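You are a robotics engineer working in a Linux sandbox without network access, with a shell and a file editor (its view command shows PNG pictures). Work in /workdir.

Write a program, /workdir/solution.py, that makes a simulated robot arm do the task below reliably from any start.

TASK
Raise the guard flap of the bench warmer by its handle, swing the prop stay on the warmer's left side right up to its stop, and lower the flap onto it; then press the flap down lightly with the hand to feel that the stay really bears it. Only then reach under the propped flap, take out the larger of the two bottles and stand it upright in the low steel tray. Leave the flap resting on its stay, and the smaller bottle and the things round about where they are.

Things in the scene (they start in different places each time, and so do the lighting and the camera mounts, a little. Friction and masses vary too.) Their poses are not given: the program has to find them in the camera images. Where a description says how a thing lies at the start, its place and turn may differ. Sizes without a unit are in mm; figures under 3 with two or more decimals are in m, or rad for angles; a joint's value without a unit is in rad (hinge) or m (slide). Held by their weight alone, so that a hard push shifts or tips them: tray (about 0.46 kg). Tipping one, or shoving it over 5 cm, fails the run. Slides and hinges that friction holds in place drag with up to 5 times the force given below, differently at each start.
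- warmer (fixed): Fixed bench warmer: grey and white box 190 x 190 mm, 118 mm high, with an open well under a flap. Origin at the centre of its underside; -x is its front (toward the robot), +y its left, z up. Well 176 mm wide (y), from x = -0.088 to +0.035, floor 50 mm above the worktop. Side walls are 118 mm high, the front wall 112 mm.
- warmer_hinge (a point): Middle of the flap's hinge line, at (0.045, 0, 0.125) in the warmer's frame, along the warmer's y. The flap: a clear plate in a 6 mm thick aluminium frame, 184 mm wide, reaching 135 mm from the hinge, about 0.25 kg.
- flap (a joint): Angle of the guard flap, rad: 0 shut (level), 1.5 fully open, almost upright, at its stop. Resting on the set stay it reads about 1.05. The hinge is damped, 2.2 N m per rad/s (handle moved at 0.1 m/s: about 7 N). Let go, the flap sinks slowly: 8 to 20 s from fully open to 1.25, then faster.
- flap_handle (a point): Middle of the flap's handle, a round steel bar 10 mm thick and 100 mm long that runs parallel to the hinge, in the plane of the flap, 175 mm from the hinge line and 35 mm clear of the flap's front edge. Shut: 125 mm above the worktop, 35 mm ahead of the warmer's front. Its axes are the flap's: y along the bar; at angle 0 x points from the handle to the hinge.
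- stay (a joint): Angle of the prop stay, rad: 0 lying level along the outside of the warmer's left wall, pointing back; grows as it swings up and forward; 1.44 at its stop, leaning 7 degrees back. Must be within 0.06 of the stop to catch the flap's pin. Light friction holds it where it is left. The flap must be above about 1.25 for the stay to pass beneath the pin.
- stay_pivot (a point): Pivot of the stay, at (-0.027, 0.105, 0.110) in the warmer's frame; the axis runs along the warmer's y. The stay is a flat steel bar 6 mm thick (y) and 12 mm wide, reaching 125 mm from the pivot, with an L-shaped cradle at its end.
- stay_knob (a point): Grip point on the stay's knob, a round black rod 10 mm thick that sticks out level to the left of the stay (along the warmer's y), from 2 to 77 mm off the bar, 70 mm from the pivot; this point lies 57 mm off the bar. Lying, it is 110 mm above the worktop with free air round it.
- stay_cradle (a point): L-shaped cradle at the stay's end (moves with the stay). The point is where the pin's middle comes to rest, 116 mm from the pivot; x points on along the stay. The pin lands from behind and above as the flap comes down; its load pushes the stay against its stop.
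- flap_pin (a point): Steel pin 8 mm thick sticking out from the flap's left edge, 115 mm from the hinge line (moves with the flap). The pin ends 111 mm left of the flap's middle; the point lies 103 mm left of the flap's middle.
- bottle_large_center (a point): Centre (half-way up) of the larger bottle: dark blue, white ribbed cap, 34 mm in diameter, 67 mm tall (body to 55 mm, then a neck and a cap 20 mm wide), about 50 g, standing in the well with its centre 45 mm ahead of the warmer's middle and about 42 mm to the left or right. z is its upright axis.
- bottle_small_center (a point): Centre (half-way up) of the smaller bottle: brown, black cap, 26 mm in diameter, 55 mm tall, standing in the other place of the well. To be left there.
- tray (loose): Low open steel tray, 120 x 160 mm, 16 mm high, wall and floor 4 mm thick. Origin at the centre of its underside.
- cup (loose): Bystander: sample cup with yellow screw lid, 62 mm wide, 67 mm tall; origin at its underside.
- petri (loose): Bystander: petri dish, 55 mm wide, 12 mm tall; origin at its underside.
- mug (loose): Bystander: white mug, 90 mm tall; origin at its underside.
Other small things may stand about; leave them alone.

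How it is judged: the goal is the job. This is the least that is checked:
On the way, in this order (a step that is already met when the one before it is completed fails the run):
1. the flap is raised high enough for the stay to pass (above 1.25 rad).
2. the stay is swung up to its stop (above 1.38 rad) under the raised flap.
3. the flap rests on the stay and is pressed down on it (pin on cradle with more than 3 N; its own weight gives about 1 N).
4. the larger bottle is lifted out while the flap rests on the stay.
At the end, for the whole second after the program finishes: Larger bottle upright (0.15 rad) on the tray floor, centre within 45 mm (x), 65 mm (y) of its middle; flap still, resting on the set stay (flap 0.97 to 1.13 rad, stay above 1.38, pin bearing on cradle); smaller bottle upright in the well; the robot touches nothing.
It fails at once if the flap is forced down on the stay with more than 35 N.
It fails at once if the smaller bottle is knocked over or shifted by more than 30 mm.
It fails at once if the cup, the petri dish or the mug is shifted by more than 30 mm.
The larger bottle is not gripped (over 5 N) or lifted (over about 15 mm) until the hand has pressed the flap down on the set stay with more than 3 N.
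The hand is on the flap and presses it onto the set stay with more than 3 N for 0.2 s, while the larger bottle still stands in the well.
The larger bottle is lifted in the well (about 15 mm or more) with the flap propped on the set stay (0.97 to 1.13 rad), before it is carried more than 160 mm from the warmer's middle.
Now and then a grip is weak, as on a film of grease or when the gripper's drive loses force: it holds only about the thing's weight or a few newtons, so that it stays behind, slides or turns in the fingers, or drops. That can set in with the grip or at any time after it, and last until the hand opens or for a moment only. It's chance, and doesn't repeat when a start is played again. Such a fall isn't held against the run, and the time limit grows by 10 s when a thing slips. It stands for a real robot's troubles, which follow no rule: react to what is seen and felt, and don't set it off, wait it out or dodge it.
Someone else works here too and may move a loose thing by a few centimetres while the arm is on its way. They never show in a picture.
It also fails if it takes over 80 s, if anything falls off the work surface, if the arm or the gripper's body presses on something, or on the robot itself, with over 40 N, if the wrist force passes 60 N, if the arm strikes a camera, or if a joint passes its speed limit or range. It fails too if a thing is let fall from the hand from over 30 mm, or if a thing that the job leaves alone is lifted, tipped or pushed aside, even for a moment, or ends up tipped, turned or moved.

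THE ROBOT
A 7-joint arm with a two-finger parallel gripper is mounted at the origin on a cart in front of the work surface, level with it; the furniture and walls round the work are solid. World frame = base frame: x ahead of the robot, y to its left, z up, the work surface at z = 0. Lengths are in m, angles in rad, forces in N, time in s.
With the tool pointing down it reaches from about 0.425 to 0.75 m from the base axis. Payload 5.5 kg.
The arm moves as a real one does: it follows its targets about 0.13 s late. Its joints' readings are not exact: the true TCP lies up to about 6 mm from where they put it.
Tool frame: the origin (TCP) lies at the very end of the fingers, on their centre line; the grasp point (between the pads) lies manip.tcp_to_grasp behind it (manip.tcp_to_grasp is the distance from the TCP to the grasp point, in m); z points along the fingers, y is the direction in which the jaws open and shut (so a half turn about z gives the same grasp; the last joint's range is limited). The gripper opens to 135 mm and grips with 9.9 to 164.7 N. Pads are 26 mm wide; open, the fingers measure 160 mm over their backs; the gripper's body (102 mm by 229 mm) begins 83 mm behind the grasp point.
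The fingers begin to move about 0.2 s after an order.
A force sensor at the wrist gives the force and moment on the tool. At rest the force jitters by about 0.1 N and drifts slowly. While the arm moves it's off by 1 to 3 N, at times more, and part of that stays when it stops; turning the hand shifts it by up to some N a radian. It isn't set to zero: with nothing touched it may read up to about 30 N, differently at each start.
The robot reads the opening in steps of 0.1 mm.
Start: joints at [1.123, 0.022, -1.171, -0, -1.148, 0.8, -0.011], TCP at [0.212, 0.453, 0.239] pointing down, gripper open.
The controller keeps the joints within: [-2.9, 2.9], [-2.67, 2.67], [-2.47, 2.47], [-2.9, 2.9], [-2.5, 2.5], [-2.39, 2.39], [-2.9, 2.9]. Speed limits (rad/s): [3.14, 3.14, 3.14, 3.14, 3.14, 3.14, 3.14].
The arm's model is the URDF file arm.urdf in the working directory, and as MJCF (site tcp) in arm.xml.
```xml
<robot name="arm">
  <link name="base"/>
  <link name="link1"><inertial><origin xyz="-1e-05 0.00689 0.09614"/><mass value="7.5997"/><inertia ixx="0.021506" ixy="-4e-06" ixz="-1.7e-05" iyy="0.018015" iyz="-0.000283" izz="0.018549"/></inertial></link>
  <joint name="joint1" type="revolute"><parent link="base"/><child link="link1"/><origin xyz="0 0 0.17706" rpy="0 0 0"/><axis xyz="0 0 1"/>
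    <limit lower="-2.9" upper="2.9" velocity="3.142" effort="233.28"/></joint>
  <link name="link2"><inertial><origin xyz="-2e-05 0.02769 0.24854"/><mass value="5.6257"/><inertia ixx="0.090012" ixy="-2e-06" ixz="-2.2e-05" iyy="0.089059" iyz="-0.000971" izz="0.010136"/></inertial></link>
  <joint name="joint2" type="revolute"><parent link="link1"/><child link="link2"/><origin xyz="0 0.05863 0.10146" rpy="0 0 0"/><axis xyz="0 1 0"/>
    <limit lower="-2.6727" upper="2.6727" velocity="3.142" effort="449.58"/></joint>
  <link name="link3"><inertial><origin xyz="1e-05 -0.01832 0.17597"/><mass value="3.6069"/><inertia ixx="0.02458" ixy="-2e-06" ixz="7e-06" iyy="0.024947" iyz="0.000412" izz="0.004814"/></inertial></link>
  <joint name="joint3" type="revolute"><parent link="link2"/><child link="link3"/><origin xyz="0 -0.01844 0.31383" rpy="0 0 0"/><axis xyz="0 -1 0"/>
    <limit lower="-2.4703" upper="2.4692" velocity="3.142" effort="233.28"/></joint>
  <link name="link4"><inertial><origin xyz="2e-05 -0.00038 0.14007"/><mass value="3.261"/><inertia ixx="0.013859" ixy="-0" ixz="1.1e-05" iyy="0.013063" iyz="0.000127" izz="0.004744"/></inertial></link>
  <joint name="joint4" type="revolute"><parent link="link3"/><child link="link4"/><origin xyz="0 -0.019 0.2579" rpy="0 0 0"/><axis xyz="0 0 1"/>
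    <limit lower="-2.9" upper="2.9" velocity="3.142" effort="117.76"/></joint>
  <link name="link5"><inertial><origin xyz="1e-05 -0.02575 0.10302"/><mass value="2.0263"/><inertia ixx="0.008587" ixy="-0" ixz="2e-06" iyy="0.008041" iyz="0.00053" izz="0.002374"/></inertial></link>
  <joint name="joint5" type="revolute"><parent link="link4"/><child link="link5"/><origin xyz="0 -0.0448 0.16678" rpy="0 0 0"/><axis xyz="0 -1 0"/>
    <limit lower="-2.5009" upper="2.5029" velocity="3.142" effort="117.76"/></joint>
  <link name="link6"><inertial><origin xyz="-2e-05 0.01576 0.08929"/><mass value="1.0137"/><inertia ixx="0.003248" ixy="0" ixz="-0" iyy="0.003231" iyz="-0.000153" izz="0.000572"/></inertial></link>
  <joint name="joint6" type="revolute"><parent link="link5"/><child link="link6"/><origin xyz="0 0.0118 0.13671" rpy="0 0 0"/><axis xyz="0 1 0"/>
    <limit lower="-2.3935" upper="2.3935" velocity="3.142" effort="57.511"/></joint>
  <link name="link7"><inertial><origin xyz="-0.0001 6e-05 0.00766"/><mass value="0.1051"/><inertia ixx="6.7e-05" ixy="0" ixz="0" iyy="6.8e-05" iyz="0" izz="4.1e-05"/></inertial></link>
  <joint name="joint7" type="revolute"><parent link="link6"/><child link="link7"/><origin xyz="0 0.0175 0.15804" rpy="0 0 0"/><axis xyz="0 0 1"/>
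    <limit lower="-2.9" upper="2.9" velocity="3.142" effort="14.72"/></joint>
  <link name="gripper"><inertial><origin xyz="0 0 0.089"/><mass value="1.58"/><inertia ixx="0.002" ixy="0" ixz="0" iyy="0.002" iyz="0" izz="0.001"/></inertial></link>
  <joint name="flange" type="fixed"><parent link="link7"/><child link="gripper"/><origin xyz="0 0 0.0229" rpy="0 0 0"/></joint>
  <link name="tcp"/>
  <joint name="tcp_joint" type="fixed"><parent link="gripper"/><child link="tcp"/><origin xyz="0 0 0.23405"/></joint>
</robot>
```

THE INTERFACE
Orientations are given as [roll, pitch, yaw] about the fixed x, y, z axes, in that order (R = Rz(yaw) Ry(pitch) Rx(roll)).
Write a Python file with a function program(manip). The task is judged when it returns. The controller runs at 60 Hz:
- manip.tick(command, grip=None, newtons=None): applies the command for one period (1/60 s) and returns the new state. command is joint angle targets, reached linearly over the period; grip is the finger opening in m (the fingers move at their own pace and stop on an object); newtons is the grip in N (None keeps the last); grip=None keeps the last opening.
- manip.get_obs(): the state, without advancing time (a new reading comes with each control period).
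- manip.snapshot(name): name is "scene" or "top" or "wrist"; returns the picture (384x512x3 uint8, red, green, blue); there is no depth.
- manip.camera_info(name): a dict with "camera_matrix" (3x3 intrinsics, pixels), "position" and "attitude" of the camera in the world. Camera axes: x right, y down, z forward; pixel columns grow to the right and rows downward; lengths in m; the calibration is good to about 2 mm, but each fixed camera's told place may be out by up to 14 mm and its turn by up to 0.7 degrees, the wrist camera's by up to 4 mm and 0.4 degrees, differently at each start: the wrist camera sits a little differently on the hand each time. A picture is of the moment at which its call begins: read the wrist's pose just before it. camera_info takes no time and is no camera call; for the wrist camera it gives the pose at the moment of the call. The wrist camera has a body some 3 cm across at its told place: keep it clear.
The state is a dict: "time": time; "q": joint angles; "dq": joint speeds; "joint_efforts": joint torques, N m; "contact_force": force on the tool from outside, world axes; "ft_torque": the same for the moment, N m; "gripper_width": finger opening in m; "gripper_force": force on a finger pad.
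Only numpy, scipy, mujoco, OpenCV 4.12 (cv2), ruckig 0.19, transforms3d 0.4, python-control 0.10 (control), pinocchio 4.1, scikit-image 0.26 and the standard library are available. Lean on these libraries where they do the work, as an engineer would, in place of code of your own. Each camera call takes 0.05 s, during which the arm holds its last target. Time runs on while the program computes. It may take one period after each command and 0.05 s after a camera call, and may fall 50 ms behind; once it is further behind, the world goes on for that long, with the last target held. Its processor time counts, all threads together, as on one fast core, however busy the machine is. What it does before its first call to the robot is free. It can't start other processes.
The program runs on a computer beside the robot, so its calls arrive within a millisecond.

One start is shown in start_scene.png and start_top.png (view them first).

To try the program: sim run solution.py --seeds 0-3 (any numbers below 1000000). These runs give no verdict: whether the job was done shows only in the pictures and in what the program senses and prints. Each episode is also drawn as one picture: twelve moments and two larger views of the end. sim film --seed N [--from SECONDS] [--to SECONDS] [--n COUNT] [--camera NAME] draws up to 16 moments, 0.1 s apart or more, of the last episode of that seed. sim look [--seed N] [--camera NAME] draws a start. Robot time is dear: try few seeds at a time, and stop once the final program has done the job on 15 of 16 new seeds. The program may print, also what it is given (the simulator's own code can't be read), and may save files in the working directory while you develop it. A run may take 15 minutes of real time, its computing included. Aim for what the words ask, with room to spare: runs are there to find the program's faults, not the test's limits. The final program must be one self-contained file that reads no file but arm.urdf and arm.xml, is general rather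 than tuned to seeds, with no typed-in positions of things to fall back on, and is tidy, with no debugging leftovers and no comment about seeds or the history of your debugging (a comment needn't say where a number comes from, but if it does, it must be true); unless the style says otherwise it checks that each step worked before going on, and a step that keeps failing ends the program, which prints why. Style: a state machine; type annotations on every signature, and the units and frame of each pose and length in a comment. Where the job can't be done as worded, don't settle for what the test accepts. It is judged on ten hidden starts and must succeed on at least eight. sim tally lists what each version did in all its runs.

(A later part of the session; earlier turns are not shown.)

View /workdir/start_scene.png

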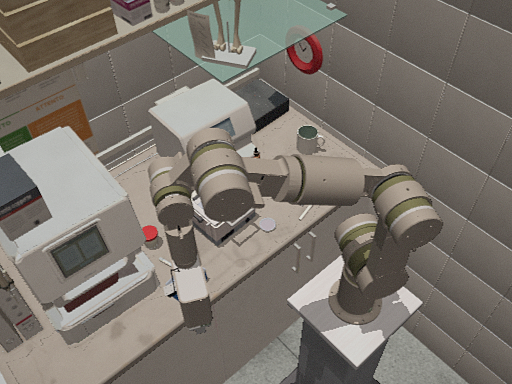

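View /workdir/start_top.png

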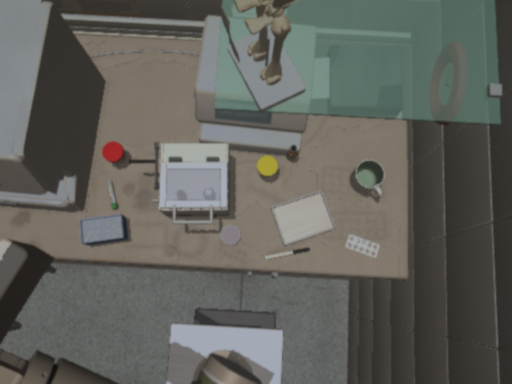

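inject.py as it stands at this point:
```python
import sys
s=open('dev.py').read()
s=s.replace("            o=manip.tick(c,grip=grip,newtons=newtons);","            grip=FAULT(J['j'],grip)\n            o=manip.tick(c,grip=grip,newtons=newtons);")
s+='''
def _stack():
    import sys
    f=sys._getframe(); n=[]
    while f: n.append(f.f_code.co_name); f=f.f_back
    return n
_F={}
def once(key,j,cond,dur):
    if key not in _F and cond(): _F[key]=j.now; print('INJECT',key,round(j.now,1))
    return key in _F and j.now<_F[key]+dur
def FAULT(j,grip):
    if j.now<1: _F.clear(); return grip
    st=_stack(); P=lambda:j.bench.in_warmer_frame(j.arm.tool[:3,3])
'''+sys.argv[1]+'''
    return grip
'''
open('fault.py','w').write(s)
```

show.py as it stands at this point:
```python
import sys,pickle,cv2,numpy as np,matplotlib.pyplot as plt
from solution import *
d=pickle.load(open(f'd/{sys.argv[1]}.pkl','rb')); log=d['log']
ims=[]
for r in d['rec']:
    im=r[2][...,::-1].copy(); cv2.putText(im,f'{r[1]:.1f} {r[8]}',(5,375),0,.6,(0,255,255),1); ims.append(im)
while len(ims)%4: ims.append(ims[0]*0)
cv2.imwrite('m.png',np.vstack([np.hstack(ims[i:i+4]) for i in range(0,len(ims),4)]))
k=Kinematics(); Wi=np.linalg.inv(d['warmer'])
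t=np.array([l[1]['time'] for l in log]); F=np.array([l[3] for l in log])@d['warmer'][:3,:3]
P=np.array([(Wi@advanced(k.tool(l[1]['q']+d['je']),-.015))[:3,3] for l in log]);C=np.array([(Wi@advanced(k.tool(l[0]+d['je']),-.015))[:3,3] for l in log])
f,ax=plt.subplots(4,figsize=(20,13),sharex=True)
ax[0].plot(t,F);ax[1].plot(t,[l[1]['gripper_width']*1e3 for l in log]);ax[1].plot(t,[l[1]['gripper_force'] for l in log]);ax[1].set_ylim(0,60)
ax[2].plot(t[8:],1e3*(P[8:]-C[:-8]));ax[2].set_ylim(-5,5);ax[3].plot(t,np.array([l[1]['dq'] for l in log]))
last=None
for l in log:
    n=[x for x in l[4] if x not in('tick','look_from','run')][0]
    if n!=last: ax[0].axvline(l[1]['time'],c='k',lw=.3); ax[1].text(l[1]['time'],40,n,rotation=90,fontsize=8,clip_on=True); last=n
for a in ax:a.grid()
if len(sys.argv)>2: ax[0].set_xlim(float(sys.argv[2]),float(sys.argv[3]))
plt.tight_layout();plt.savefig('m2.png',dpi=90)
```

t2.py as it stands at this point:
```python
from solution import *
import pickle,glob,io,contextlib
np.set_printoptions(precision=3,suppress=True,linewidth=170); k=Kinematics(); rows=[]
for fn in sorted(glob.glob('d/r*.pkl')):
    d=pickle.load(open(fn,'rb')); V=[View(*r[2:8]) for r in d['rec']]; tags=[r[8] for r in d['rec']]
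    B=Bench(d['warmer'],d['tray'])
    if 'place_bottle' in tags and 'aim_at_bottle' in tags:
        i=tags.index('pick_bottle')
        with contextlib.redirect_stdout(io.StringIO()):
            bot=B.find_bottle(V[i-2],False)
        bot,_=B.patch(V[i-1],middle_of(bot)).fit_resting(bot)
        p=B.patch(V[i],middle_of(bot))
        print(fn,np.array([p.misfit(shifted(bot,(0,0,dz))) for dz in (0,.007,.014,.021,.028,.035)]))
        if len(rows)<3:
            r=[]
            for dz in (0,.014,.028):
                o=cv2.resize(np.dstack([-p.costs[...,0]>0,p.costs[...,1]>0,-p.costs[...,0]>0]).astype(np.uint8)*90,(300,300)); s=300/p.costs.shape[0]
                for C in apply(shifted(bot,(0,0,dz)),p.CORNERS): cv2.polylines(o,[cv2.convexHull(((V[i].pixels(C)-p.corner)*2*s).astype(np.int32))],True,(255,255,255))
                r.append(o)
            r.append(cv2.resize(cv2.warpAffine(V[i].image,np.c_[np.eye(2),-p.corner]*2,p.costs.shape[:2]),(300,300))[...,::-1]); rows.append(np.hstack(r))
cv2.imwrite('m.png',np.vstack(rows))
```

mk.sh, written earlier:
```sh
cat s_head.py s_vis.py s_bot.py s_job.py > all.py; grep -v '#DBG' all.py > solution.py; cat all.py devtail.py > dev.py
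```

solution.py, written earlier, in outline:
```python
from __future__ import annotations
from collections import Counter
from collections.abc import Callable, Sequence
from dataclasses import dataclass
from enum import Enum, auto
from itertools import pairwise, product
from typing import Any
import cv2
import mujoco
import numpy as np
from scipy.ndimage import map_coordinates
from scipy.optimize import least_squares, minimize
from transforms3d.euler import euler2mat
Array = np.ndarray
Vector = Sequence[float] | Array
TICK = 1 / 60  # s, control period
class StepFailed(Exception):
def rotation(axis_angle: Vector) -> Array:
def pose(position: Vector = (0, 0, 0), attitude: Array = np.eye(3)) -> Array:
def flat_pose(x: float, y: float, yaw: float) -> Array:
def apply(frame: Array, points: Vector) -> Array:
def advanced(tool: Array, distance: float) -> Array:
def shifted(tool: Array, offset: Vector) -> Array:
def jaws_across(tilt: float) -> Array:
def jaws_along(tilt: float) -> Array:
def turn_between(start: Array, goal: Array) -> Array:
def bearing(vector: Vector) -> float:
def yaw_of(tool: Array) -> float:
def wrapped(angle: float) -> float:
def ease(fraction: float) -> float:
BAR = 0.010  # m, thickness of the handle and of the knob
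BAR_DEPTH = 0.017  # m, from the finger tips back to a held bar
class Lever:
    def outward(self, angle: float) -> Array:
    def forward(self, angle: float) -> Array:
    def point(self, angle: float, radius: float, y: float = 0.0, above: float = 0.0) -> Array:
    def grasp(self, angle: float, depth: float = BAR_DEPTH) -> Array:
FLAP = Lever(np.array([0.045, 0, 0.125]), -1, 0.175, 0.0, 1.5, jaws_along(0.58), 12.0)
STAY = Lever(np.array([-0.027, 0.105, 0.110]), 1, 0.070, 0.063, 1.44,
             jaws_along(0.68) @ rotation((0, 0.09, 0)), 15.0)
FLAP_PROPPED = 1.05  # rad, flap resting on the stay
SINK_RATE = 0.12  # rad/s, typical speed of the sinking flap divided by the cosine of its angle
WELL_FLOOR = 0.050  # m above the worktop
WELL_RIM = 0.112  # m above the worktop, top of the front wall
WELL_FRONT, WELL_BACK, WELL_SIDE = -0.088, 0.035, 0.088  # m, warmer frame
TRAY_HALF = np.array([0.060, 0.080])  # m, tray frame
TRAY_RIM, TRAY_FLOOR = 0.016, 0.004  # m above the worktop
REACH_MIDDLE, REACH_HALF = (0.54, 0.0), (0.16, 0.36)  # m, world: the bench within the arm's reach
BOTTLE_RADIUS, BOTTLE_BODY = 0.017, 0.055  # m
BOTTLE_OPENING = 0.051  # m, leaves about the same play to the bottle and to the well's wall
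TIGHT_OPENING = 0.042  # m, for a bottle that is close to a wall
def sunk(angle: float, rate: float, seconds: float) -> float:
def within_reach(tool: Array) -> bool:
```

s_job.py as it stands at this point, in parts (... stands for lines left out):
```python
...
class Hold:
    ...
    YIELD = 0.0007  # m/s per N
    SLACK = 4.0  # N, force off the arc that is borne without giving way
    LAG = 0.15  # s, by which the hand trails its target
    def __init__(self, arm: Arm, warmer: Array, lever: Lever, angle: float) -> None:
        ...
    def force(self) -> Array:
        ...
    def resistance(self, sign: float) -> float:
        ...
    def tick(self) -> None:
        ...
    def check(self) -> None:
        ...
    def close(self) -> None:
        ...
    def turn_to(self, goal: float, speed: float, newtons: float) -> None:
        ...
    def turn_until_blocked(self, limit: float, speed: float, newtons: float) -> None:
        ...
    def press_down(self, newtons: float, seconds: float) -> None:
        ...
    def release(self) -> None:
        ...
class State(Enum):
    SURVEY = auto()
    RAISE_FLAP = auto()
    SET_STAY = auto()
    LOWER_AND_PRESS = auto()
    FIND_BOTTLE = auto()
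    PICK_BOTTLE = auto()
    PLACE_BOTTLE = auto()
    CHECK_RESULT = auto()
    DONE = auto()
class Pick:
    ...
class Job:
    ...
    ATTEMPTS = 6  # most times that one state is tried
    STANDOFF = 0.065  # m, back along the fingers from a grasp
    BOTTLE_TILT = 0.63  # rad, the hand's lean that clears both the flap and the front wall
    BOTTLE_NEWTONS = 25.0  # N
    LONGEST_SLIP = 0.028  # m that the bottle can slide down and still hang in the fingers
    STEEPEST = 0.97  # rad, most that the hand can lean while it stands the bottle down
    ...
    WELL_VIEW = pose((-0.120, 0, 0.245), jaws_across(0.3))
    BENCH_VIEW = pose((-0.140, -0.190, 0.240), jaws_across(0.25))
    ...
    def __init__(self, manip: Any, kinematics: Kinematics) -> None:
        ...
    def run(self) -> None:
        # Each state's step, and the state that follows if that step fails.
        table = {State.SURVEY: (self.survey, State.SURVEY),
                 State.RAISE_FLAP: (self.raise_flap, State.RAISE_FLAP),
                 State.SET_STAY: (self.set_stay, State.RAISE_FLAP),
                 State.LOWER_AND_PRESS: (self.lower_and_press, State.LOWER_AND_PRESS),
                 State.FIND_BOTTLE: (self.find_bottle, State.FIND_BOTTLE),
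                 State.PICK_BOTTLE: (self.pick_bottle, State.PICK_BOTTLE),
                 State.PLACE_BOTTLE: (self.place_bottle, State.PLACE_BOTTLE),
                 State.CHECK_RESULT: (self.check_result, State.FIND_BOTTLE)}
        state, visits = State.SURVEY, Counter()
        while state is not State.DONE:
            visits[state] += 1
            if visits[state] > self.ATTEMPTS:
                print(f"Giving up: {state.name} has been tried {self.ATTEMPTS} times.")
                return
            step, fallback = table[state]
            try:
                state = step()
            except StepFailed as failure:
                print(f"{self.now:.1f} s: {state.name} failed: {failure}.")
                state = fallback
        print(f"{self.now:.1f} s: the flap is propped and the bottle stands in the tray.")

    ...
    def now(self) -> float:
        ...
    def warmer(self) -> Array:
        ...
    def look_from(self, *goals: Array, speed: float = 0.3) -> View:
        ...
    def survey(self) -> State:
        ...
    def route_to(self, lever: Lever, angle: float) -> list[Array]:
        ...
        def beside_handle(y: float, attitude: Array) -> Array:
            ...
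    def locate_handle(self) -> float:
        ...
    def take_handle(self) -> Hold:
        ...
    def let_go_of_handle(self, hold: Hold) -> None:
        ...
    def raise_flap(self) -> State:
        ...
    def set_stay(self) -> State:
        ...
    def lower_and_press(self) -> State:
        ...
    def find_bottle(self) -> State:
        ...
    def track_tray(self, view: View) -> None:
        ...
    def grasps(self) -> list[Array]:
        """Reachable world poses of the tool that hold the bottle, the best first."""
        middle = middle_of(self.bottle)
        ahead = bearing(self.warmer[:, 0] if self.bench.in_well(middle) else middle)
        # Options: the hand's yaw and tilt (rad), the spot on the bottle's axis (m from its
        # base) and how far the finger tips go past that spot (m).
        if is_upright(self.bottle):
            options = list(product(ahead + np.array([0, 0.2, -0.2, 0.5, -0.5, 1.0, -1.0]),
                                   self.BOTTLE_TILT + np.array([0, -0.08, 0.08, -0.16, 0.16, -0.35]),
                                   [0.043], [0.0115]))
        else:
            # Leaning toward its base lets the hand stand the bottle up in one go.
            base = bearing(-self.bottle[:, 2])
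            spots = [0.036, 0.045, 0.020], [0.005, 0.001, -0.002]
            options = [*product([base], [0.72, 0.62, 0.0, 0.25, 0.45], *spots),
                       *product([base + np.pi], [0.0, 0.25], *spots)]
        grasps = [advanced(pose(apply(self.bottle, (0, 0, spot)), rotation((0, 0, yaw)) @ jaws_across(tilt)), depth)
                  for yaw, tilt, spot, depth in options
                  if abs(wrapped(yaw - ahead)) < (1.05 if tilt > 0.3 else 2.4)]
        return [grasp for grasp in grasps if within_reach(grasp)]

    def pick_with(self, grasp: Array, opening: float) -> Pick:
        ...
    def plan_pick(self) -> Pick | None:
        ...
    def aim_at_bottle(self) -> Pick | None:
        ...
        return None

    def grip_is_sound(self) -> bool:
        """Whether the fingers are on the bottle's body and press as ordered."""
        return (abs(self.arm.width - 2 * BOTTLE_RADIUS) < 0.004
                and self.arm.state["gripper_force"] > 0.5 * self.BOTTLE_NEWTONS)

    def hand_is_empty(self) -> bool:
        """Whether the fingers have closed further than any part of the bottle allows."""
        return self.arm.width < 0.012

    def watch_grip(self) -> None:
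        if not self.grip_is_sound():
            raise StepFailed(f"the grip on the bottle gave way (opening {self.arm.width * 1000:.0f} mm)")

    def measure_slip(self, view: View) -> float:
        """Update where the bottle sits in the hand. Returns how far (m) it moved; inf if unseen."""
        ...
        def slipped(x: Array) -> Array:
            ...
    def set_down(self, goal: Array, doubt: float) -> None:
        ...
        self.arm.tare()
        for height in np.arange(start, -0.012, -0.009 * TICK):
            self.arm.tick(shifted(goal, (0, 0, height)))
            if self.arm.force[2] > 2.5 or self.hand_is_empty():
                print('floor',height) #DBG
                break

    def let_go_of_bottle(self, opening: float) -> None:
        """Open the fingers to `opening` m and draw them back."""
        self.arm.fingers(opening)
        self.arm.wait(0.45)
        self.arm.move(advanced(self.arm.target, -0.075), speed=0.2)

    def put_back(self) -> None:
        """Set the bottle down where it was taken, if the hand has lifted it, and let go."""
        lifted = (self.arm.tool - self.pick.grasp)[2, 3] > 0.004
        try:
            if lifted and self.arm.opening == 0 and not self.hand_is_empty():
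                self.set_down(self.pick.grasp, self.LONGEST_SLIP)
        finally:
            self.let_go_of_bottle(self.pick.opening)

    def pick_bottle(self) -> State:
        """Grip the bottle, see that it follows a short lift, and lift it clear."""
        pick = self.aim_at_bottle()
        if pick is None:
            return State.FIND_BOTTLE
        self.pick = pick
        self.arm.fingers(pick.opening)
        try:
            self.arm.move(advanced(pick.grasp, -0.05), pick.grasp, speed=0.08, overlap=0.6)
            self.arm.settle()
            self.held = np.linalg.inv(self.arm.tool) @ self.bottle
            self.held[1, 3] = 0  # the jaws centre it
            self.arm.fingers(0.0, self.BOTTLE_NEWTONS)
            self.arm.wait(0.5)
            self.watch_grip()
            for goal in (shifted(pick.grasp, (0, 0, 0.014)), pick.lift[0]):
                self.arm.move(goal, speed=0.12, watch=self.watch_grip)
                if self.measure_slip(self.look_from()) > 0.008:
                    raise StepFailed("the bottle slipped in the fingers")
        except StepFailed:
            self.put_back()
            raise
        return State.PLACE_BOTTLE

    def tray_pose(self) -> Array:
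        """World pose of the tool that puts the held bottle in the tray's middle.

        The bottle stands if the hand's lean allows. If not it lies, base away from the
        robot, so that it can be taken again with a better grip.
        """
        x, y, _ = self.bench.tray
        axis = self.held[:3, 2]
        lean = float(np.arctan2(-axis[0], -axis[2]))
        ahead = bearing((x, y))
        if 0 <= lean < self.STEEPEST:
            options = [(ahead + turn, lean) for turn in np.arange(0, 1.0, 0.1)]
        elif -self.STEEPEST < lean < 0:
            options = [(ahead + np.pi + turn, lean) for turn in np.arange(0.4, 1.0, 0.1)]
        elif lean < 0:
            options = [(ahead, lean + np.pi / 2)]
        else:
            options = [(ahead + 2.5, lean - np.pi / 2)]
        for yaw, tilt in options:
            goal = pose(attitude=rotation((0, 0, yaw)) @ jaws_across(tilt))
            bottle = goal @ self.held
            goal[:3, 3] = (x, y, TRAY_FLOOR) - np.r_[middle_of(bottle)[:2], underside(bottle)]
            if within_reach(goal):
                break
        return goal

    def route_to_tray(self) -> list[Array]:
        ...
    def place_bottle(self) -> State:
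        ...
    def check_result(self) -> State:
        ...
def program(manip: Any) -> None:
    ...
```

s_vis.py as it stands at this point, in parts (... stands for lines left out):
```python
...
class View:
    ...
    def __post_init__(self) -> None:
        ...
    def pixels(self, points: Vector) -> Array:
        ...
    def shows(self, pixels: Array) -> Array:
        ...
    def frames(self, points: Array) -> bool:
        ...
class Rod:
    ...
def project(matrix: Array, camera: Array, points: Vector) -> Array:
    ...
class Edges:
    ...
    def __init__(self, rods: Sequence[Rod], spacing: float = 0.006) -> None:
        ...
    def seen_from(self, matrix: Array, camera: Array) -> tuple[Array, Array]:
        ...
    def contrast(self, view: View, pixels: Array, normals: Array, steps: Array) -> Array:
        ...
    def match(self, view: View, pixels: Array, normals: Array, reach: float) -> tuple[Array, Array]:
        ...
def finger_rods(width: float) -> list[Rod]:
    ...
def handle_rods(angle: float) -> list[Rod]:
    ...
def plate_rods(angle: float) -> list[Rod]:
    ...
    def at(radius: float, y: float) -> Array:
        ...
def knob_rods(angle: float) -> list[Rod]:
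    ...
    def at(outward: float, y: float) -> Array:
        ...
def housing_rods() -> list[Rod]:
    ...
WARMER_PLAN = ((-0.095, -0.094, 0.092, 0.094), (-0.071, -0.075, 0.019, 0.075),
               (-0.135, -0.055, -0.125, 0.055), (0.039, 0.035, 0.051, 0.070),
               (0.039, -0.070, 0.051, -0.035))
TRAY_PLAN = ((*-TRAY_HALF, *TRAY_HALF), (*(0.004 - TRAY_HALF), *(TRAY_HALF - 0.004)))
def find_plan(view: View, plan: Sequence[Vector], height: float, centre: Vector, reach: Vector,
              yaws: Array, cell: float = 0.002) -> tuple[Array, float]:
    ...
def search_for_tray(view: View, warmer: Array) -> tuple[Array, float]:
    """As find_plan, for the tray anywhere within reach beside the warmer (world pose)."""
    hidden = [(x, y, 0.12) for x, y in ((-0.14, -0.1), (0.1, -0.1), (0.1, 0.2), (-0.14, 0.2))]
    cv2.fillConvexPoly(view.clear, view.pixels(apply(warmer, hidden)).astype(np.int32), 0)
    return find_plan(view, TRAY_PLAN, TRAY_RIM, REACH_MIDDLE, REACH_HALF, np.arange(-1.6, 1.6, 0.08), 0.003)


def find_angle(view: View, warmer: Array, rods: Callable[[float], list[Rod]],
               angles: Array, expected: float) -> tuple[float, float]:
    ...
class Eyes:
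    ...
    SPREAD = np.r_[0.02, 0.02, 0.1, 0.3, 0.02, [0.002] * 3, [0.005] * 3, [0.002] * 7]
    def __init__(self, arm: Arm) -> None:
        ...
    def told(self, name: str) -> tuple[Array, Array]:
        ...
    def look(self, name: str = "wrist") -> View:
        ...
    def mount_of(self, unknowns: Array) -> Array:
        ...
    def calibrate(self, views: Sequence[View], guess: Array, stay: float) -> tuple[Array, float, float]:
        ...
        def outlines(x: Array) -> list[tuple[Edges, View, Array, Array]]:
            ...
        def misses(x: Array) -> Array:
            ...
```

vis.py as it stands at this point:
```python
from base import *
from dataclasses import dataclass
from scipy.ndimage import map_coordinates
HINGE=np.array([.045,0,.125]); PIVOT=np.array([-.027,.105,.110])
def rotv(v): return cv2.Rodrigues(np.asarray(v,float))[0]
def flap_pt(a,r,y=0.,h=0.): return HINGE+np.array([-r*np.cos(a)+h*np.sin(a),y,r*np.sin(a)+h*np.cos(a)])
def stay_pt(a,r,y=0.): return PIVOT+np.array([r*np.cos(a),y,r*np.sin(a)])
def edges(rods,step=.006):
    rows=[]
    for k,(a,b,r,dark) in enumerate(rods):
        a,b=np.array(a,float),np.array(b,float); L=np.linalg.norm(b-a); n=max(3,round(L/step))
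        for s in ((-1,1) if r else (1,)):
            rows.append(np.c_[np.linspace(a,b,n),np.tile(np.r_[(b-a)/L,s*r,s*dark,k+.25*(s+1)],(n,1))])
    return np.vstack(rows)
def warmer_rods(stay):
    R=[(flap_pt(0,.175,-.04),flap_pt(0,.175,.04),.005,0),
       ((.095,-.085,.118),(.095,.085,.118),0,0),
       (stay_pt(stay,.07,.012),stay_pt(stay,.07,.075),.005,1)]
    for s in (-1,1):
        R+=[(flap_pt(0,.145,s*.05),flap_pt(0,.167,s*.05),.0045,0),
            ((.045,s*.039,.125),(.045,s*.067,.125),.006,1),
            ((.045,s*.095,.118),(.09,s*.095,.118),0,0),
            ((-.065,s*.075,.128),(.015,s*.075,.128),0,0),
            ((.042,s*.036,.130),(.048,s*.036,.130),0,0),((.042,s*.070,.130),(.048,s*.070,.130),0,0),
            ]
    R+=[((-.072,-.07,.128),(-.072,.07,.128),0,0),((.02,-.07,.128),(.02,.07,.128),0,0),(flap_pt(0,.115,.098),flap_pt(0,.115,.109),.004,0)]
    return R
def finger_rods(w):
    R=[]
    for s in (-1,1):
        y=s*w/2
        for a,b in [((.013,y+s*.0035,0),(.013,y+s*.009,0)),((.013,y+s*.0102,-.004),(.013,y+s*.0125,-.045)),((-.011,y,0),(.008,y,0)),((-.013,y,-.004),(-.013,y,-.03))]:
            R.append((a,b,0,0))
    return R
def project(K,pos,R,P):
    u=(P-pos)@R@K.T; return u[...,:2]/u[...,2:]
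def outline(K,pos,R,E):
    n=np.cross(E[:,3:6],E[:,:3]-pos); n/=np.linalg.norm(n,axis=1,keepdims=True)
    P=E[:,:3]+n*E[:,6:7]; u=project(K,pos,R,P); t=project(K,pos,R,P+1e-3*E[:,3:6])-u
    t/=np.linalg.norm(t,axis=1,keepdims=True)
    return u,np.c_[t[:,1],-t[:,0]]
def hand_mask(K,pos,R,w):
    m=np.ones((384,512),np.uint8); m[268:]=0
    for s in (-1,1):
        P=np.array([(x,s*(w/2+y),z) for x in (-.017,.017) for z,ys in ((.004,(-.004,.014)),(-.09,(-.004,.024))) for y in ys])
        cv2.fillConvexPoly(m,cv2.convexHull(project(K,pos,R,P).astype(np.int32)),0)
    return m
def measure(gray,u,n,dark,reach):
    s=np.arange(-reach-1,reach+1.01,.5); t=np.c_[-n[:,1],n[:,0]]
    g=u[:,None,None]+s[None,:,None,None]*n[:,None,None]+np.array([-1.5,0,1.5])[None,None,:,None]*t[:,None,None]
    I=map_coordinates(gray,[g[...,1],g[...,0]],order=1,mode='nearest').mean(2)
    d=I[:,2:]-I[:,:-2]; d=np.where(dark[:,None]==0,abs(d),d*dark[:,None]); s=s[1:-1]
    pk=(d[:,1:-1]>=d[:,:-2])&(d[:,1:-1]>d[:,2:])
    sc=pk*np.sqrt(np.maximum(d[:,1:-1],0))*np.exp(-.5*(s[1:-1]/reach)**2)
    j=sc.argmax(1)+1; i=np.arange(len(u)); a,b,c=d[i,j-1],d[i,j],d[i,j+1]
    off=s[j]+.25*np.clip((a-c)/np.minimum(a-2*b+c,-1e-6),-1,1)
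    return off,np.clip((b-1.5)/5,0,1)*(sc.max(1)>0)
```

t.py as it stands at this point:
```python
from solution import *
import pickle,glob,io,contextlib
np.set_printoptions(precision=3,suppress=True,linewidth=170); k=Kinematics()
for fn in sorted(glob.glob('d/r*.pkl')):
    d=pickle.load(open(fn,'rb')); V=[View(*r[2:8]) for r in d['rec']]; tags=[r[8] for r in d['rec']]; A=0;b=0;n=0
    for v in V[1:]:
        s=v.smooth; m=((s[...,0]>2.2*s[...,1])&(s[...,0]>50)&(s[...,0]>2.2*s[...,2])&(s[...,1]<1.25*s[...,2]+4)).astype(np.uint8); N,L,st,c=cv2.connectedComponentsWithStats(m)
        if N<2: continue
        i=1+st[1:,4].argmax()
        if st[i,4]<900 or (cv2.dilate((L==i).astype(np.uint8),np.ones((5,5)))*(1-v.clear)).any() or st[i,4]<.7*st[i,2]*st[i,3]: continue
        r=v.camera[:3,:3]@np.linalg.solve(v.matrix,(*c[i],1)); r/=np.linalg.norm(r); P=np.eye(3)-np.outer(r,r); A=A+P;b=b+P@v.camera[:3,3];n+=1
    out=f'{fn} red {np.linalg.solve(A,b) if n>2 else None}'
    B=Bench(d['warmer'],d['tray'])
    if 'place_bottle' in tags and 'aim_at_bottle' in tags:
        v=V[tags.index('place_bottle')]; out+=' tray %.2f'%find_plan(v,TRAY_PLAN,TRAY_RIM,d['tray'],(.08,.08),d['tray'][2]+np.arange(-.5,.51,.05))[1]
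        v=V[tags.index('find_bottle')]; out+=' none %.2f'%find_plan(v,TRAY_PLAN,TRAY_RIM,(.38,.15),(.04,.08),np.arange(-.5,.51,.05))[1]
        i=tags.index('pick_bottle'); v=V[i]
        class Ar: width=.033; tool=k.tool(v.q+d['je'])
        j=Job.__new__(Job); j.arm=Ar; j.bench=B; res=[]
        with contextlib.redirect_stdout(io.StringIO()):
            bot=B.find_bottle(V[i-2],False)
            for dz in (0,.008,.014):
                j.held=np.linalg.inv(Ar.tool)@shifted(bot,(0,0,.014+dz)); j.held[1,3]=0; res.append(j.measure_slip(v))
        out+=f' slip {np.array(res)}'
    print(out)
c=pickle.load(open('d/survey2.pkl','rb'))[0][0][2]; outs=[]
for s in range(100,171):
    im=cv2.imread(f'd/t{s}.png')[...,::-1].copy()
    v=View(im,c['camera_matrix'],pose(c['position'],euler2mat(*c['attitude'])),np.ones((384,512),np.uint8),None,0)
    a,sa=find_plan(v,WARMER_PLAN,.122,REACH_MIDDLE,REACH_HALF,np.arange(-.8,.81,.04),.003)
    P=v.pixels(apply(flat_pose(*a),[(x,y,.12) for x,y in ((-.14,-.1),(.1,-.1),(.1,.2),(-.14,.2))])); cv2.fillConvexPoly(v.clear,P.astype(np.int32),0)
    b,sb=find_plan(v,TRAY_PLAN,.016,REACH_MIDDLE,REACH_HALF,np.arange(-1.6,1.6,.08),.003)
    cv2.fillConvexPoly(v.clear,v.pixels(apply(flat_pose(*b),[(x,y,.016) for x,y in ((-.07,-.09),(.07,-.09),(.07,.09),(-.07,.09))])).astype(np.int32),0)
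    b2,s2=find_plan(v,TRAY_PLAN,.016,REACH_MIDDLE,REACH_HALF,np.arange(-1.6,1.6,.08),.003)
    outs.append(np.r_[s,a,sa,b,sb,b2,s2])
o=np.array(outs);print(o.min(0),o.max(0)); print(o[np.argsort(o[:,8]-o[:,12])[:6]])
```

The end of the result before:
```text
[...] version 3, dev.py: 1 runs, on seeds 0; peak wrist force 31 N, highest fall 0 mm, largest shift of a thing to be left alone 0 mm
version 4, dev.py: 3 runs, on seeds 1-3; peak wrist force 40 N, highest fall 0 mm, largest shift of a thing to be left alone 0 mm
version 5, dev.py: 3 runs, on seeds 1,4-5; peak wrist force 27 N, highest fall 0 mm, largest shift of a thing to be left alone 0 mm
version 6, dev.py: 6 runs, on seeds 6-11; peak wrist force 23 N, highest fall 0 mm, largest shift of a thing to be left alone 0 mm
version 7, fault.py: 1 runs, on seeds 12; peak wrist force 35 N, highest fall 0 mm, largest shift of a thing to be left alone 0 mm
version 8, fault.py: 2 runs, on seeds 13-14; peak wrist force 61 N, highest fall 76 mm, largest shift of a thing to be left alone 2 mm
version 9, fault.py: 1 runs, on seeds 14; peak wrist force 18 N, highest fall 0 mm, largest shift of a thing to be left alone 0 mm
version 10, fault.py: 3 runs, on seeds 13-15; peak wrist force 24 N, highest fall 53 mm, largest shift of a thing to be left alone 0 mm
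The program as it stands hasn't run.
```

```bash
cd /workdir && python - <<'E'
s=open('s_job.py').read()
def rep(a,b):
    global s
    assert s.count(a)==1,(s.count(a),a)
    s=s.replace(a,b)
rep('''    def hand_is_empty(self) -> bool:
        """Whether the fingers have closed further than any part of the bottle allows."""
        return self.arm.width < 0.012
''','''    def hand_is_empty(self) -> bool:
        """Whether the fingers' opening fits no part of the bottle."""
        return not 0.012 < self.arm.width < 0.040
''')
rep("lifted and self.arm.opening == 0 and not","lifted and not")
open('s_job.py','w').write(s)
s=open('s_vis.py').read()
rep('''    cv2.fillConvexPoly(view.clear, view.pixels(apply(warmer, hidden))''','''    view = replace(view, clear=view.clear.copy())
    cv2.fillConvexPoly(view.clear, view.pixels(apply(warmer, hidden))''')
open('s_vis.py','w').write(s)
s=open('s_head.py').read()
rep("import dataclass","import dataclass, replace")
open('s_head.py','w').write(s)
E
sh mk.sh; python inject.py "    if once('stay',j,lambda:'pick_bottle' in st and grip==0,99) and 'done' not in _F:
        j.grip_is_sound=lambda:True
        if 'let_go_of_bottle' in st: _F['done']=1; del j.grip_is_sound
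        else: return .036
    if 'done' in _F and once('slide',j,lambda:'pick_bottle' in st and 'watch_grip' not in st and grip==0 and j.arm.tool[2,3]>j.pick.grasp[2,3]+.02,.1): return .0345"
sim run fault.py --seeds 16-17
```

```text
seed 16: ran (60.97 s, 0.67 s of it while the program computed)
  peaks (forces smoothed over 0.04 s; joint_speed as a share of its limit): {'wrist_N': 20.25, 'joint_speed': 0.55}
  printed:
    cal [ 0.5693  0.1319 -0.04  ] 0.36 -> [0.5653 0.1331] -0.0481 [0.287 0.805] [0.0029 0.001  0.0022] [-0.     -0.0001  0.0001  0.0007 -0.      0.      0.0006]
    raised 1.5228571428571474 1.5049836521435764 [0.005  0.0004]
    stay 0.2871236873881414 0.3 0.8520133596074312
    stay set 1.4285714285714295 1.3757959368252641 [-0.0005 -0.0027] 3.1697847347907713
    flap 1.5 1.402478151322301 1.4464781513223015 0.6637769161165032
    pressed 1.0462642283266357 1.051773008179834 [ 0.0001 -0.0001] 4.527976337029086
       blob [(1, 0.68)]
       blob [(1, 0.1)]
    plan 0.00791664872041118 0.051 [-0.0483 -0.0385  0.0775] [0. 0. 1.] [ 0.5885 -0.0283 -0.808 ]
    aim 0.09409141540527344
    plan 0.007052631090743882 0.051 [-0.0493 -0.0386  0.0775] [0. 0. 1.] [ 0.5885 -0.0283 -0.808 ]
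    INJECT stay 33.2
    slip 1.5100969672203064 0.05725598335266113 [ 0.0139 -0.      0.0075] [-0.014  -0.      0.0103]
    floor -0.011800000000000269
    38.9 s: PICK_BOTTLE failed: the bottle slipped in the fingers.
    plan 0.007052631090743882 0.051 [-0.0493 -0.0386  0.0775] [0. 0. 1.] [ 0.5885 -0.0283 -0.808 ]
    aim 0.09612947702407837
    plan 0.007764917881837642 0.051 [-0.0484 -0.0377  0.0775] [0. 0. 1.] [ 0.5885 -0.0283 -0.808 ]
    slip 0.06723082065582275 0.0415874719619751 [-0.0034 -0.      0.0053] [ 0.0307  0.     -0.0214]
    INJECT slide 42.5
    floor 0.028
    44.8 s: PICK_BOTTLE failed: the grip on the bottle gave way (opening 33 mm).
    plan 0.007764917881837642 0.051 [-0.0484 -0.0377  0.0775] [0. 0. 1.] [ 0.5885 -0.0283 -0.808 ]
    aim 0.48594915866851807
    plan 0.009438469885337128 0.051 [-0.0367 -0.0219  0.0775] [0. 0. 1.] [ 0.5885 -0.0283 -0.808 ]
    aim 0.5376219749450684
    plan 0.010415010959234194 0.051 [-0.0377 -0.0205  0.0775] [0. 0. 1.] [ 0.5885 -0.0283 -0.808 ]
    49.3 s: PICK_BOTTLE failed: the grip on the bottle gave way (opening 3 mm).
    plan 0.010415010959234194 0.051 [-0.0377 -0.0205  0.0775] [0. 0. 1.] [ 0.5885 -0.0283 -0.808 ]
    aim 0.4652037024497986
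    plan 0.004258882379602125 0.051 [-0.0269 -0.0193  0.0775] [0. 0. 1.] [ 0.5885 -0.0283 -0.808 ]
    aim 0.39473575353622437
    plan 0.004087524947284653 0.051 [-0.0256 -0.0191  0.0775] [0. 0. 1.] [ 0.5885 -0.0283 -0.808 ]
    53.7 s: PICK_BOTTLE failed: the grip on the bottle gave way (opening 17 mm).
    plan 0.004087524947284653 0.051 [-0.0256 -0.0191  0.0775] [0. 0. 1.] [ 0.5885 -0.0283 -0.808 ]
    aim 0.29065245389938354
    plan 0.0035448528575681777 0.051 [-0.0254 -0.013   0.0775] [0. 0. 1.] [ 0.6511 -0.0313 -0.7584]
    57.4 s: PICK_BOTTLE failed: the grip on the bottle gave way (opening 12 mm).
    plan 0.0035448528575681777 0.051 [-0.0254 -0.013   0.0775] [0. 0. 1.] [ 0.6511 -0.0313 -0.7584]
    aim 0.5491798520088196
    plan tight 0.0 [-0.053   0.0001  0.0775] [0. 0. 1.]
    58.0 s: there is no room for the hand round the bottle.
       blob [(1, 0.67), (0, 0.61), (0, 0.6)]
       blob [(1, 0.89), (0, 0.37), (0, 0.53)]
    Giving up: PICK_BOTTLE has been tried 6 times.
    saved r13976
seed 17: ran (50.28 s, 0.68 s of it while the program computed)
  peaks (forces smoothed over 0.04 s; joint_speed as a share of its limit): {'wrist_N': 20.48, 'joint_speed': 0.55}
  printed:
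    cal [ 0.5725  0.1128 -0.04  ] 0.27 -> [0.5745 0.1128] -0.0452 [0.357 0.779] [-0.0013  0.0009  0.0026] [ 0.     -0.0001 -0.0003  0.     -0.0003  0.0002  0.0004]
    raised 1.51619047619048 1.5045157186564835 [0.0045 0.0002]
    stay 0.3568334267726976 0.4 0.8448418087204772
    stay set 1.5228571428571474 1.3848566880690176 [-0.0007 -0.0042] 2.1516568109652883
    flap 1.5 1.3899783066372011 1.4179783066372016 0.713161434549626
    pressed 1.0411154061006191 1.0524410089888985 [-0.0012  0.0001] 3.7507843958105593
       blob [(1, 0.64)]
       blob [(1, 0.11)]
       blob [(1, 2.37)]
    plan 0.008397018231115291 0.051 [-0.0466  0.0421  0.0775] [0. 0. 1.] [ 0.5885 -0.0266 -0.808 ]
    aim 0.04896193742752075
    plan 0.009137663671346703 0.051 [-0.0448  0.0414  0.0775] [0. 0. 1.] [ 0.5885 -0.0266 -0.808 ]
    INJECT stay 33.9
    slip 0.9111179113388062 0.024607062339782715 [0.01   0.     0.0098] [-0.0084 -0.      0.0062]
    39.6 s: PICK_BOTTLE failed: the bottle slipped in the fingers.
    plan 0.009137663671346703 0.051 [-0.0448  0.0414  0.0775] [0. 0. 1.] [ 0.5885 -0.0266 -0.808 ]
    aim 0.045126914978027344
    plan 0.008235513334462869 0.051 [-0.0443  0.0423  0.0775] [0. 0. 1.] [ 0.5885 -0.0266 -0.808 ]
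    slip 0.08270394802093506 0.049238383769989014 [-0.008  -0.      0.0125] [ 0.0328  0.     -0.0229]
    INJECT slide 43.1
    floor 0.028
    45.4 s: PICK_BOTTLE failed: the grip on the bottle gave way (opening 33 mm).
    plan 0.008235513334462869 0.051 [-0.0443  0.0423  0.0775] [0. 0. 1.] [ 0.5885 -0.0266 -0.808 ]
    aim 0.4616507291793823
    plan tight 0.0 [-0.0538  0.059   0.0775] [0. 0. 1.]
    46.1 s: there is no room for the hand round the bottle.
       blob [(1, 0.64), (0, 0.5), (0, 0.56)]
       blob [(1, 0.39), (0, 0.17), (0, 0.11)]
       blob [(1, 2.33), (0, 2.42), (0, 2.44)]
    plan tight 0.0 [-0.0098  0.07    0.067 ] [0.9971 0.0761 0.    ]
    47.5 s: there is no room for the hand round the bottle.
       blob [(1, 0.64), (0, 0.5), (0, 0.56)]
       blob [(1, 0.4), (0, 0.19), (0, 0.12)]
       blob [(1, 2.55), (0, 2.82), (0, 2.76)]
    plan tight 0.0 [-0.0098  0.0698  0.067 ] [0.9966 0.0823 0.    ]
    48.0 s: there is no room for the hand round the bottle.
       blob [(1, 0.64), (0, 0.5), (0, 0.56)]
       blob [(1, 0.41), (0, 0.2), (0, 0.12)]
       blob [(1, 2.54), (0, 2.79), (0, 2.77)]
    plan tight 0.0 [-0.0099  0.0698  0.067 ] [0.9977 0.0677 0.    ]
    48.4 s: there is no room for the hand round the bottle.
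       blob [(1, 0.64), (0, 0.5), (0, 0.56)]
       blob [(1, 0.41), (0, 0.2), (0, 0.13)]
       blob [(1, 2.7), (0, 2.9), (0, 2.9)]
    Giving up: PICK_BOTTLE has been tried 6 times.
    saved r65719
seed 16 drawn, picture: /workdir/pics/film_26_16.png
seed 17 drawn, picture: /workdir/pics/film_26_17.png
2 run
```

```bash
cd /workdir && python show.py r65719 42 46; sim film --seed 17 --from 42.8 --to 45.6 --n 16 --camera wrist; python - <<'E'
import pickle,numpy as np
from solution import *
np.set_printoptions(precision=4,suppress=True,linewidth=170);k=Kinematics()
for fn,t0 in (('r65719',43.0),('r13976',42.4)):
    d=pickle.load(open(f'd/{fn}.pkl','rb'))
    for c,o,g,f,n in d['log'][::4]:
        if t0<o['time']<t0+1.9: print(round(o['time'],2),apply(np.linalg.inv(d['warmer']),k.tool(o['q']+d['je'])[:3,3]),g,round(o['gripper_width'],4),round(o['gripper_force'],1),f.round(1),n[:2])
E
```

```text
picture: /workdir/pics/part_1_17.png
43.02 [-0.0377  0.0419  0.0988] 0.0 0.0327 24.9 [ 0.1 -0.1 -1.1] ['move', 'pick_bottle']
43.08 [-0.0382  0.0417  0.1014] 0.0 0.0327 24.9 [ 0.4  0.1 -1. ] ['move', 'pick_bottle']
43.15 [-0.039   0.0412  0.1058] 0.0345 0.0327 24.9 [ 0.5  0.  -1.2] ['move', 'pick_bottle']
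43.22 [-0.04    0.0406  0.1118] 0.0345 0.0327 24.9 [-0.  -0.1 -1.4] ['move', 'pick_bottle']
43.28 [-0.0412  0.0398  0.1193] 0.0 0.0327 24.9 [ 0.2 -0.3 -1.8] ['move', 'pick_bottle']
43.35 [-0.0428  0.0394  0.1276] 0.0 0.0332 1.4 [ 0.6 -0.5 -1. ] ['move', 'pick_bottle']
43.42 [-0.0442  0.0395  0.1357] 0.0 0.0342 0.0 [-0.1  0.3  1.2] ['move', 'set_down']
43.48 [-0.045   0.0398  0.1404] 0.0 0.0301 0.0 [0.  0.2 1.4] ['move', 'set_down']
43.55 [-0.0454  0.0403  0.1413] 0.0 0.0189 0.0 [-0.2  0.   1.2] ['move', 'set_down']
43.62 [-0.0454  0.0403  0.1413] 0.0 0.0065 0.0 [-0.1 -0.1  0.1] ['move', 'set_down']
43.68 [-0.0441  0.0422  0.1396] 0.0 0.0016 0.0 [-0.8 -0.8  0.7] ['move', 'set_down']
43.75 [-0.0413  0.0469  0.1361] 0.0 0.0004 0.0 [0.2 0.1 1.2] ['move', 'set_down']
43.82 [-0.0407  0.0489  0.1291] 0.0 0.0004 0.0 [-0.2  1.6  0.9] ['move', 'set_down']
43.88 [-0.0407  0.0485  0.1217] 0.0 0.0004 0.0 [-0.3  0.8 -0.3] ['move', 'set_down']
43.95 [-0.0397  0.0469  0.1168] 0.0 0.0004 0.0 [-0.   0.4 -0.1] ['move', 'set_down']
44.02 [-0.0387  0.0455  0.1142] 0.0 0.0004 0.0 [ 0.1 -0.1 -0.3] ['settle', 'set_down']
44.08 [-0.0382  0.0445  0.1129] 0.0 0.0004 0.0 [ 0.1 -0.1 -0.4] ['settle', 'set_down']
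44.15 [-0.0379  0.0439  0.1124] 0.0 0.0004 0.0 [ 0.1 -0.1  0.2] ['settle', 'set_down']
44.22 [-0.0378  0.0434  0.1121] 0.051 0.0004 0.0 [-0.   0.1  0. ] ['wait', 'let_go_of_bottle']
44.28 [-0.0377  0.0431  0.112 ] 0.051 0.0004 0.0 [-0.1 -0.1  0.1] ['wait', 'let_go_of_bottle']
44.35 [-0.0376  0.0428  0.1119] 0.051 0.0004 0.0 [-0.2  0.   0.2] ['wait', 'let_go_of_bottle']
44.42 [-0.0376  0.0426  0.1118] 0.051 0.0027 0.0 [-0.2  0.2  0.1] ['wait', 'let_go_of_bottle']
44.48 [-0.0375  0.0425  0.1118] 0.051 0.0129 0.0 [-0.   0.3  0.1] ['wait', 'let_go_of_bottle']
44.55 [-0.0375  0.0424  0.1117] 0.051 0.0256 0.0 [-0.1  0.1  0.2] ['wait', 'let_go_of_bottle']
44.62 [-0.0375  0.0423  0.1118] 0.051 0.0389 0.0 [-0.1  0.2  0. ] ['wait', 'let_go_of_bottle']
44.68 [-0.0375  0.0423  0.1117] 0.051 0.048 0.0 [-0.1  0.3  0.1] ['move', 'let_go_of_bottle']
44.75 [-0.0375  0.0423  0.1117] 0.051 0.0503 0.0 [-0.1  0.2  0.1] ['move', 'let_go_of_bottle']
44.82 [-0.0377  0.0421  0.1116] 0.051 0.0508 0.0 [-0.1  0.2  0.1] ['move', 'let_go_of_bottle']
44.88 [-0.0383  0.0423  0.1136] 0.051 0.051 0.0 [ 1.  -0.1 -1.4] ['move', 'let_go_of_bottle']
42.42 [-0.0418 -0.0379  0.099 ] 0.0 0.0329 25.0 [ 0.2  0.1 -1.2] ['move', 'pick_bottle']
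42.48 [-0.0423 -0.0379  0.1015] 0.0 0.0329 25.0 [ 0.  -0.3 -1.6] ['move', 'pick_bottle']
42.55 [-0.043  -0.0379  0.1059] 0.0345 0.0329 25.0 [ 0.5 -0.2 -2. ] ['move', 'pick_bottle']
42.62 [-0.0438 -0.0379  0.112 ] 0.0345 0.0329 25.0 [ 0.7  0.3 -1.4] ['move', 'pick_bottle']
42.68 [-0.0448 -0.0379  0.1195] 0.0 0.0329 25.0 [-0.   0.2 -0.6] ['move', 'pick_bottle']
42.75 [-0.0459 -0.0381  0.1278] 0.0 0.0334 2.6 [ 0.3  0.2 -0.4] ['move', 'pick_bottle']
42.82 [-0.0468 -0.0383  0.136 ] 0.0 0.0342 0.0 [ 0.   0.1 -0.1] ['move', 'set_down']
42.88 [-0.0472 -0.0382  0.1408] 0.0 0.0301 0.0 [-0.4 -0.3  0.7] ['move', 'set_down']
42.95 [-0.0473 -0.0382  0.1417] 0.0 0.0189 0.0 [-0.  -0.4  1.1] ['move', 'set_down']
43.02 [-0.0474 -0.0383  0.1416] 0.0 0.0065 0.0 [ 0.  -0.1 -0.1] ['move', 'set_down']
43.08 [-0.0453 -0.0361  0.1407] 0.0 0.0016 0.0 [-0.8 -1.   0.9] ['move', 'set_down']
43.15 [-0.043  -0.0332  0.1364] 0.0 0.0004 0.0 [0.8 0.5 2.2] ['move', 'set_down']
43.22 [-0.0431 -0.0323  0.1293] 0.0 0.0004 0.0 [0.9 0.1 1. ] ['move', 'set_down']
43.28 [-0.0428 -0.0323  0.1228] 0.0 0.0004 0.0 [ 0.6  0.5 -0.4] ['move', 'set_down']
43.35 [-0.0421 -0.0337  0.1181] 0.0 0.0004 0.0 [ 0.1 -0.1 -0.4] ['move', 'set_down']
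43.42 [-0.0417 -0.0351  0.1151] 0.0 0.0004 0.0 [-0.1 -0.5 -0.4] ['settle', 'set_down']
43.48 [-0.0416 -0.0359  0.1136] 0.0 0.0004 0.0 [ 0.1 -0.2 -0.3] ['settle', 'set_down']
43.55 [-0.0416 -0.0364  0.1128] 0.0 0.0004 0.0 [ 0.  -0.  -0.3] ['settle', 'set_down']
43.62 [-0.0416 -0.0367  0.1124] 0.051 0.0004 0.0 [ 0.   0.  -0.1] ['wait', 'let_go_of_bottle']
43.68 [-0.0416 -0.037   0.1122] 0.051 0.0004 0.0 [-0.  0.  0.] ['wait', 'let_go_of_bottle']
43.75 [-0.0416 -0.0372  0.112 ] 0.051 0.0004 0.0 [-0.   0.1  0.1] ['wait', 'let_go_of_bottle']
43.82 [-0.0416 -0.0373  0.1119] 0.051 0.0013 0.0 [-0.   0.1  0. ] ['wait', 'let_go_of_bottle']
43.88 [-0.0417 -0.0374  0.1118] 0.051 0.0101 0.0 [0.1 0.1 0. ] ['wait', 'let_go_of_bottle']
43.95 [-0.0417 -0.0375  0.1118] 0.051 0.0223 0.0 [ 0.   0.1 -0. ] ['wait', 'let_go_of_bottle']
44.02 [-0.0417 -0.0375  0.1117] 0.051 0.0355 0.0 [0.  0.1 0. ] ['wait', 'let_go_of_bottle']
44.08 [-0.0417 -0.0376  0.1117] 0.051 0.0467 0.0 [0.  0.1 0. ] ['move', 'let_go_of_bottle']
44.15 [-0.0417 -0.0376  0.1117] 0.051 0.05 0.0 [ 0.   0.2 -0.1] ['move', 'let_go_of_bottle']
44.22 [-0.0418 -0.0377  0.1116] 0.051 0.0507 0.0 [-0.1  0.1 -0. ] ['move', 'let_go_of_bottle']
44.28 [-0.042  -0.0377  0.1131] 0.051 0.051 0.0 [ 0.5 -0.5 -1.2] ['move', 'let_go_of_bottle']
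```

View /workdir/pics/part_1_17.png

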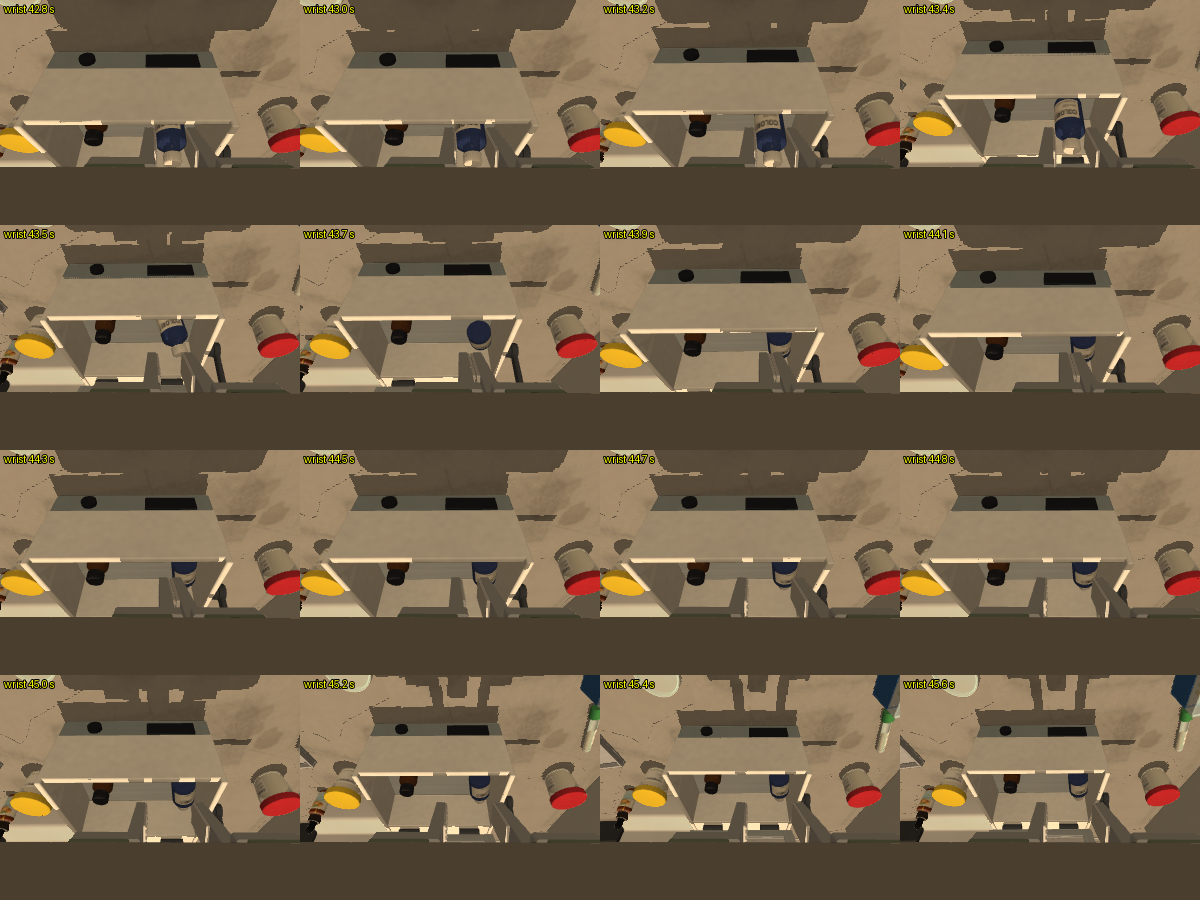

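```bash
cd /workdir && python - <<'E'
s=open('s_job.py').read()
def rep(a,b):
    global s
    assert s.count(a)==1,(s.count(a),a)
    s=s.replace(a,b)
rep("(self.pick_bottle, State.PICK_BOTTLE)","(self.pick_bottle, State.FIND_BOTTLE)")
rep('''        lifted = (self.arm.tool - self.pick.grasp)[2, 3] > 0.004
        try:
            if lifted and not self.hand_is_empty():
''','''        try:
            self.arm.wait(0.3)  # if the bottle has fallen, the fingers close meanwhile
            if (self.arm.tool - self.pick.grasp)[2, 3] > 0.004 and not self.hand_is_empty():
''')
rep("*product([base + np.pi], [0.0, 0.25], *spots)]","*product([base + np.pi], [0.0, 0.25, 0.45, 0.6], *spots)]")
rep("spots = [0.036, 0.045, 0.020], [","spots = [0.036, 0.045, 0.020, 0.010], [")
rep("options = [(ahead + 2.5, lean - np.pi / 2)]","options = [(ahead + turn, lean - np.pi / 2) for turn in (2.5, 2.35, 2.2)]")
open('s_job.py','w').write(s)
E
sh mk.sh; cat > t2.py <<'E'
from solution import *
import io,contextlib,time
class A: state={'time':0}
j=Job.__new__(Job); j.arm=A; W=flat_pose(.57,.13,-.04); j.bench=Bench(W,np.array([.49,-.2,0])); j.small_y=-.042
for h in (0,.4,.8,1.57,2.7,3.14):
  print('heading',h)
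  for x in (-.055,-.04,-.025,-.01):
    row=''
    for y in (0,.015,.03,.042,.052,.06):
        j.bottle=W@lying(x,y,h,WELL_FLOOR); t=time.time()
        with contextlib.redirect_stdout(io.StringIO()): p=j.plan_pick()
        row+='    --     ' if p is None else ' %.2f/%4.1f '%(np.arccos(-p.grasp[2,2]),1000*Clearance(j.bench,-.042,p.opening).along([*p.approach,p.grasp,*p.lift]))
    print(x,'\t',row,round(time.time()-t,2))
E
python t2.py
```

```text
heading 0
-0.055 	     --      0.45/ 4.5  0.45/ 4.5  0.45/ 4.5  0.45/ 3.0     --      0.01
-0.04 	     --      0.45/ 3.9  0.45/ 3.9  0.45/ 3.9  0.45/ 3.0     --      0.01
-0.025 	     --      0.45/ 3.6  0.45/ 3.6  0.45/ 3.6  0.45/ 3.0     --      0.01
-0.01 	     --      0.60/ 4.9  0.60/ 4.9  0.60/ 4.9  0.60/ 2.9     --      0.01
heading 0.4
-0.055 	     --         --         --         --         --         --      0.01
-0.04 	     --         --         --         --         --         --      0.01
-0.025 	     --         --         --         --         --         --      0.01
-0.01 	     --         --         --         --         --         --      0.01
heading 0.8
-0.055 	     --         --         --         --         --         --      0.02
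-0.04 	     --         --         --         --         --         --      0.02
-0.025 	     --         --         --         --         --         --      0.02
-0.01 	     --         --         --         --         --         --      0.02
heading 1.57
-0.055 	     --         --         --         --         --         --      0.01
-0.04 	     --         --         --         --         --         --      0.01
-0.025 	     --         --         --         --         --         --      0.01
-0.01 	     --         --         --         --         --         --      0.01
heading 2.7
-0.055 	     --         --         --         --         --         --      0.02
-0.04 	     --         --         --         --         --         --      0.02
-0.025 	     --         --         --         --         --         --      0.02
-0.01 	     --         --         --         --         --         --      0.02
heading 3.14
-0.055 	     --      0.45/ 3.8  0.45/ 3.8  0.45/ 3.8  0.45/ 2.9     --      0.02
-0.04 	     --      0.62/ 4.1  0.62/ 4.1  0.62/ 4.1  0.62/ 2.9     --      0.02
-0.025 	     --      0.62/ 4.7  0.62/ 4.7  0.62/ 4.7  0.62/ 2.9     --      0.02
-0.01 	     --      0.62/ 4.1  0.62/ 4.1  0.62/ 4.1  0.62/ 2.9     --      0.02
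```

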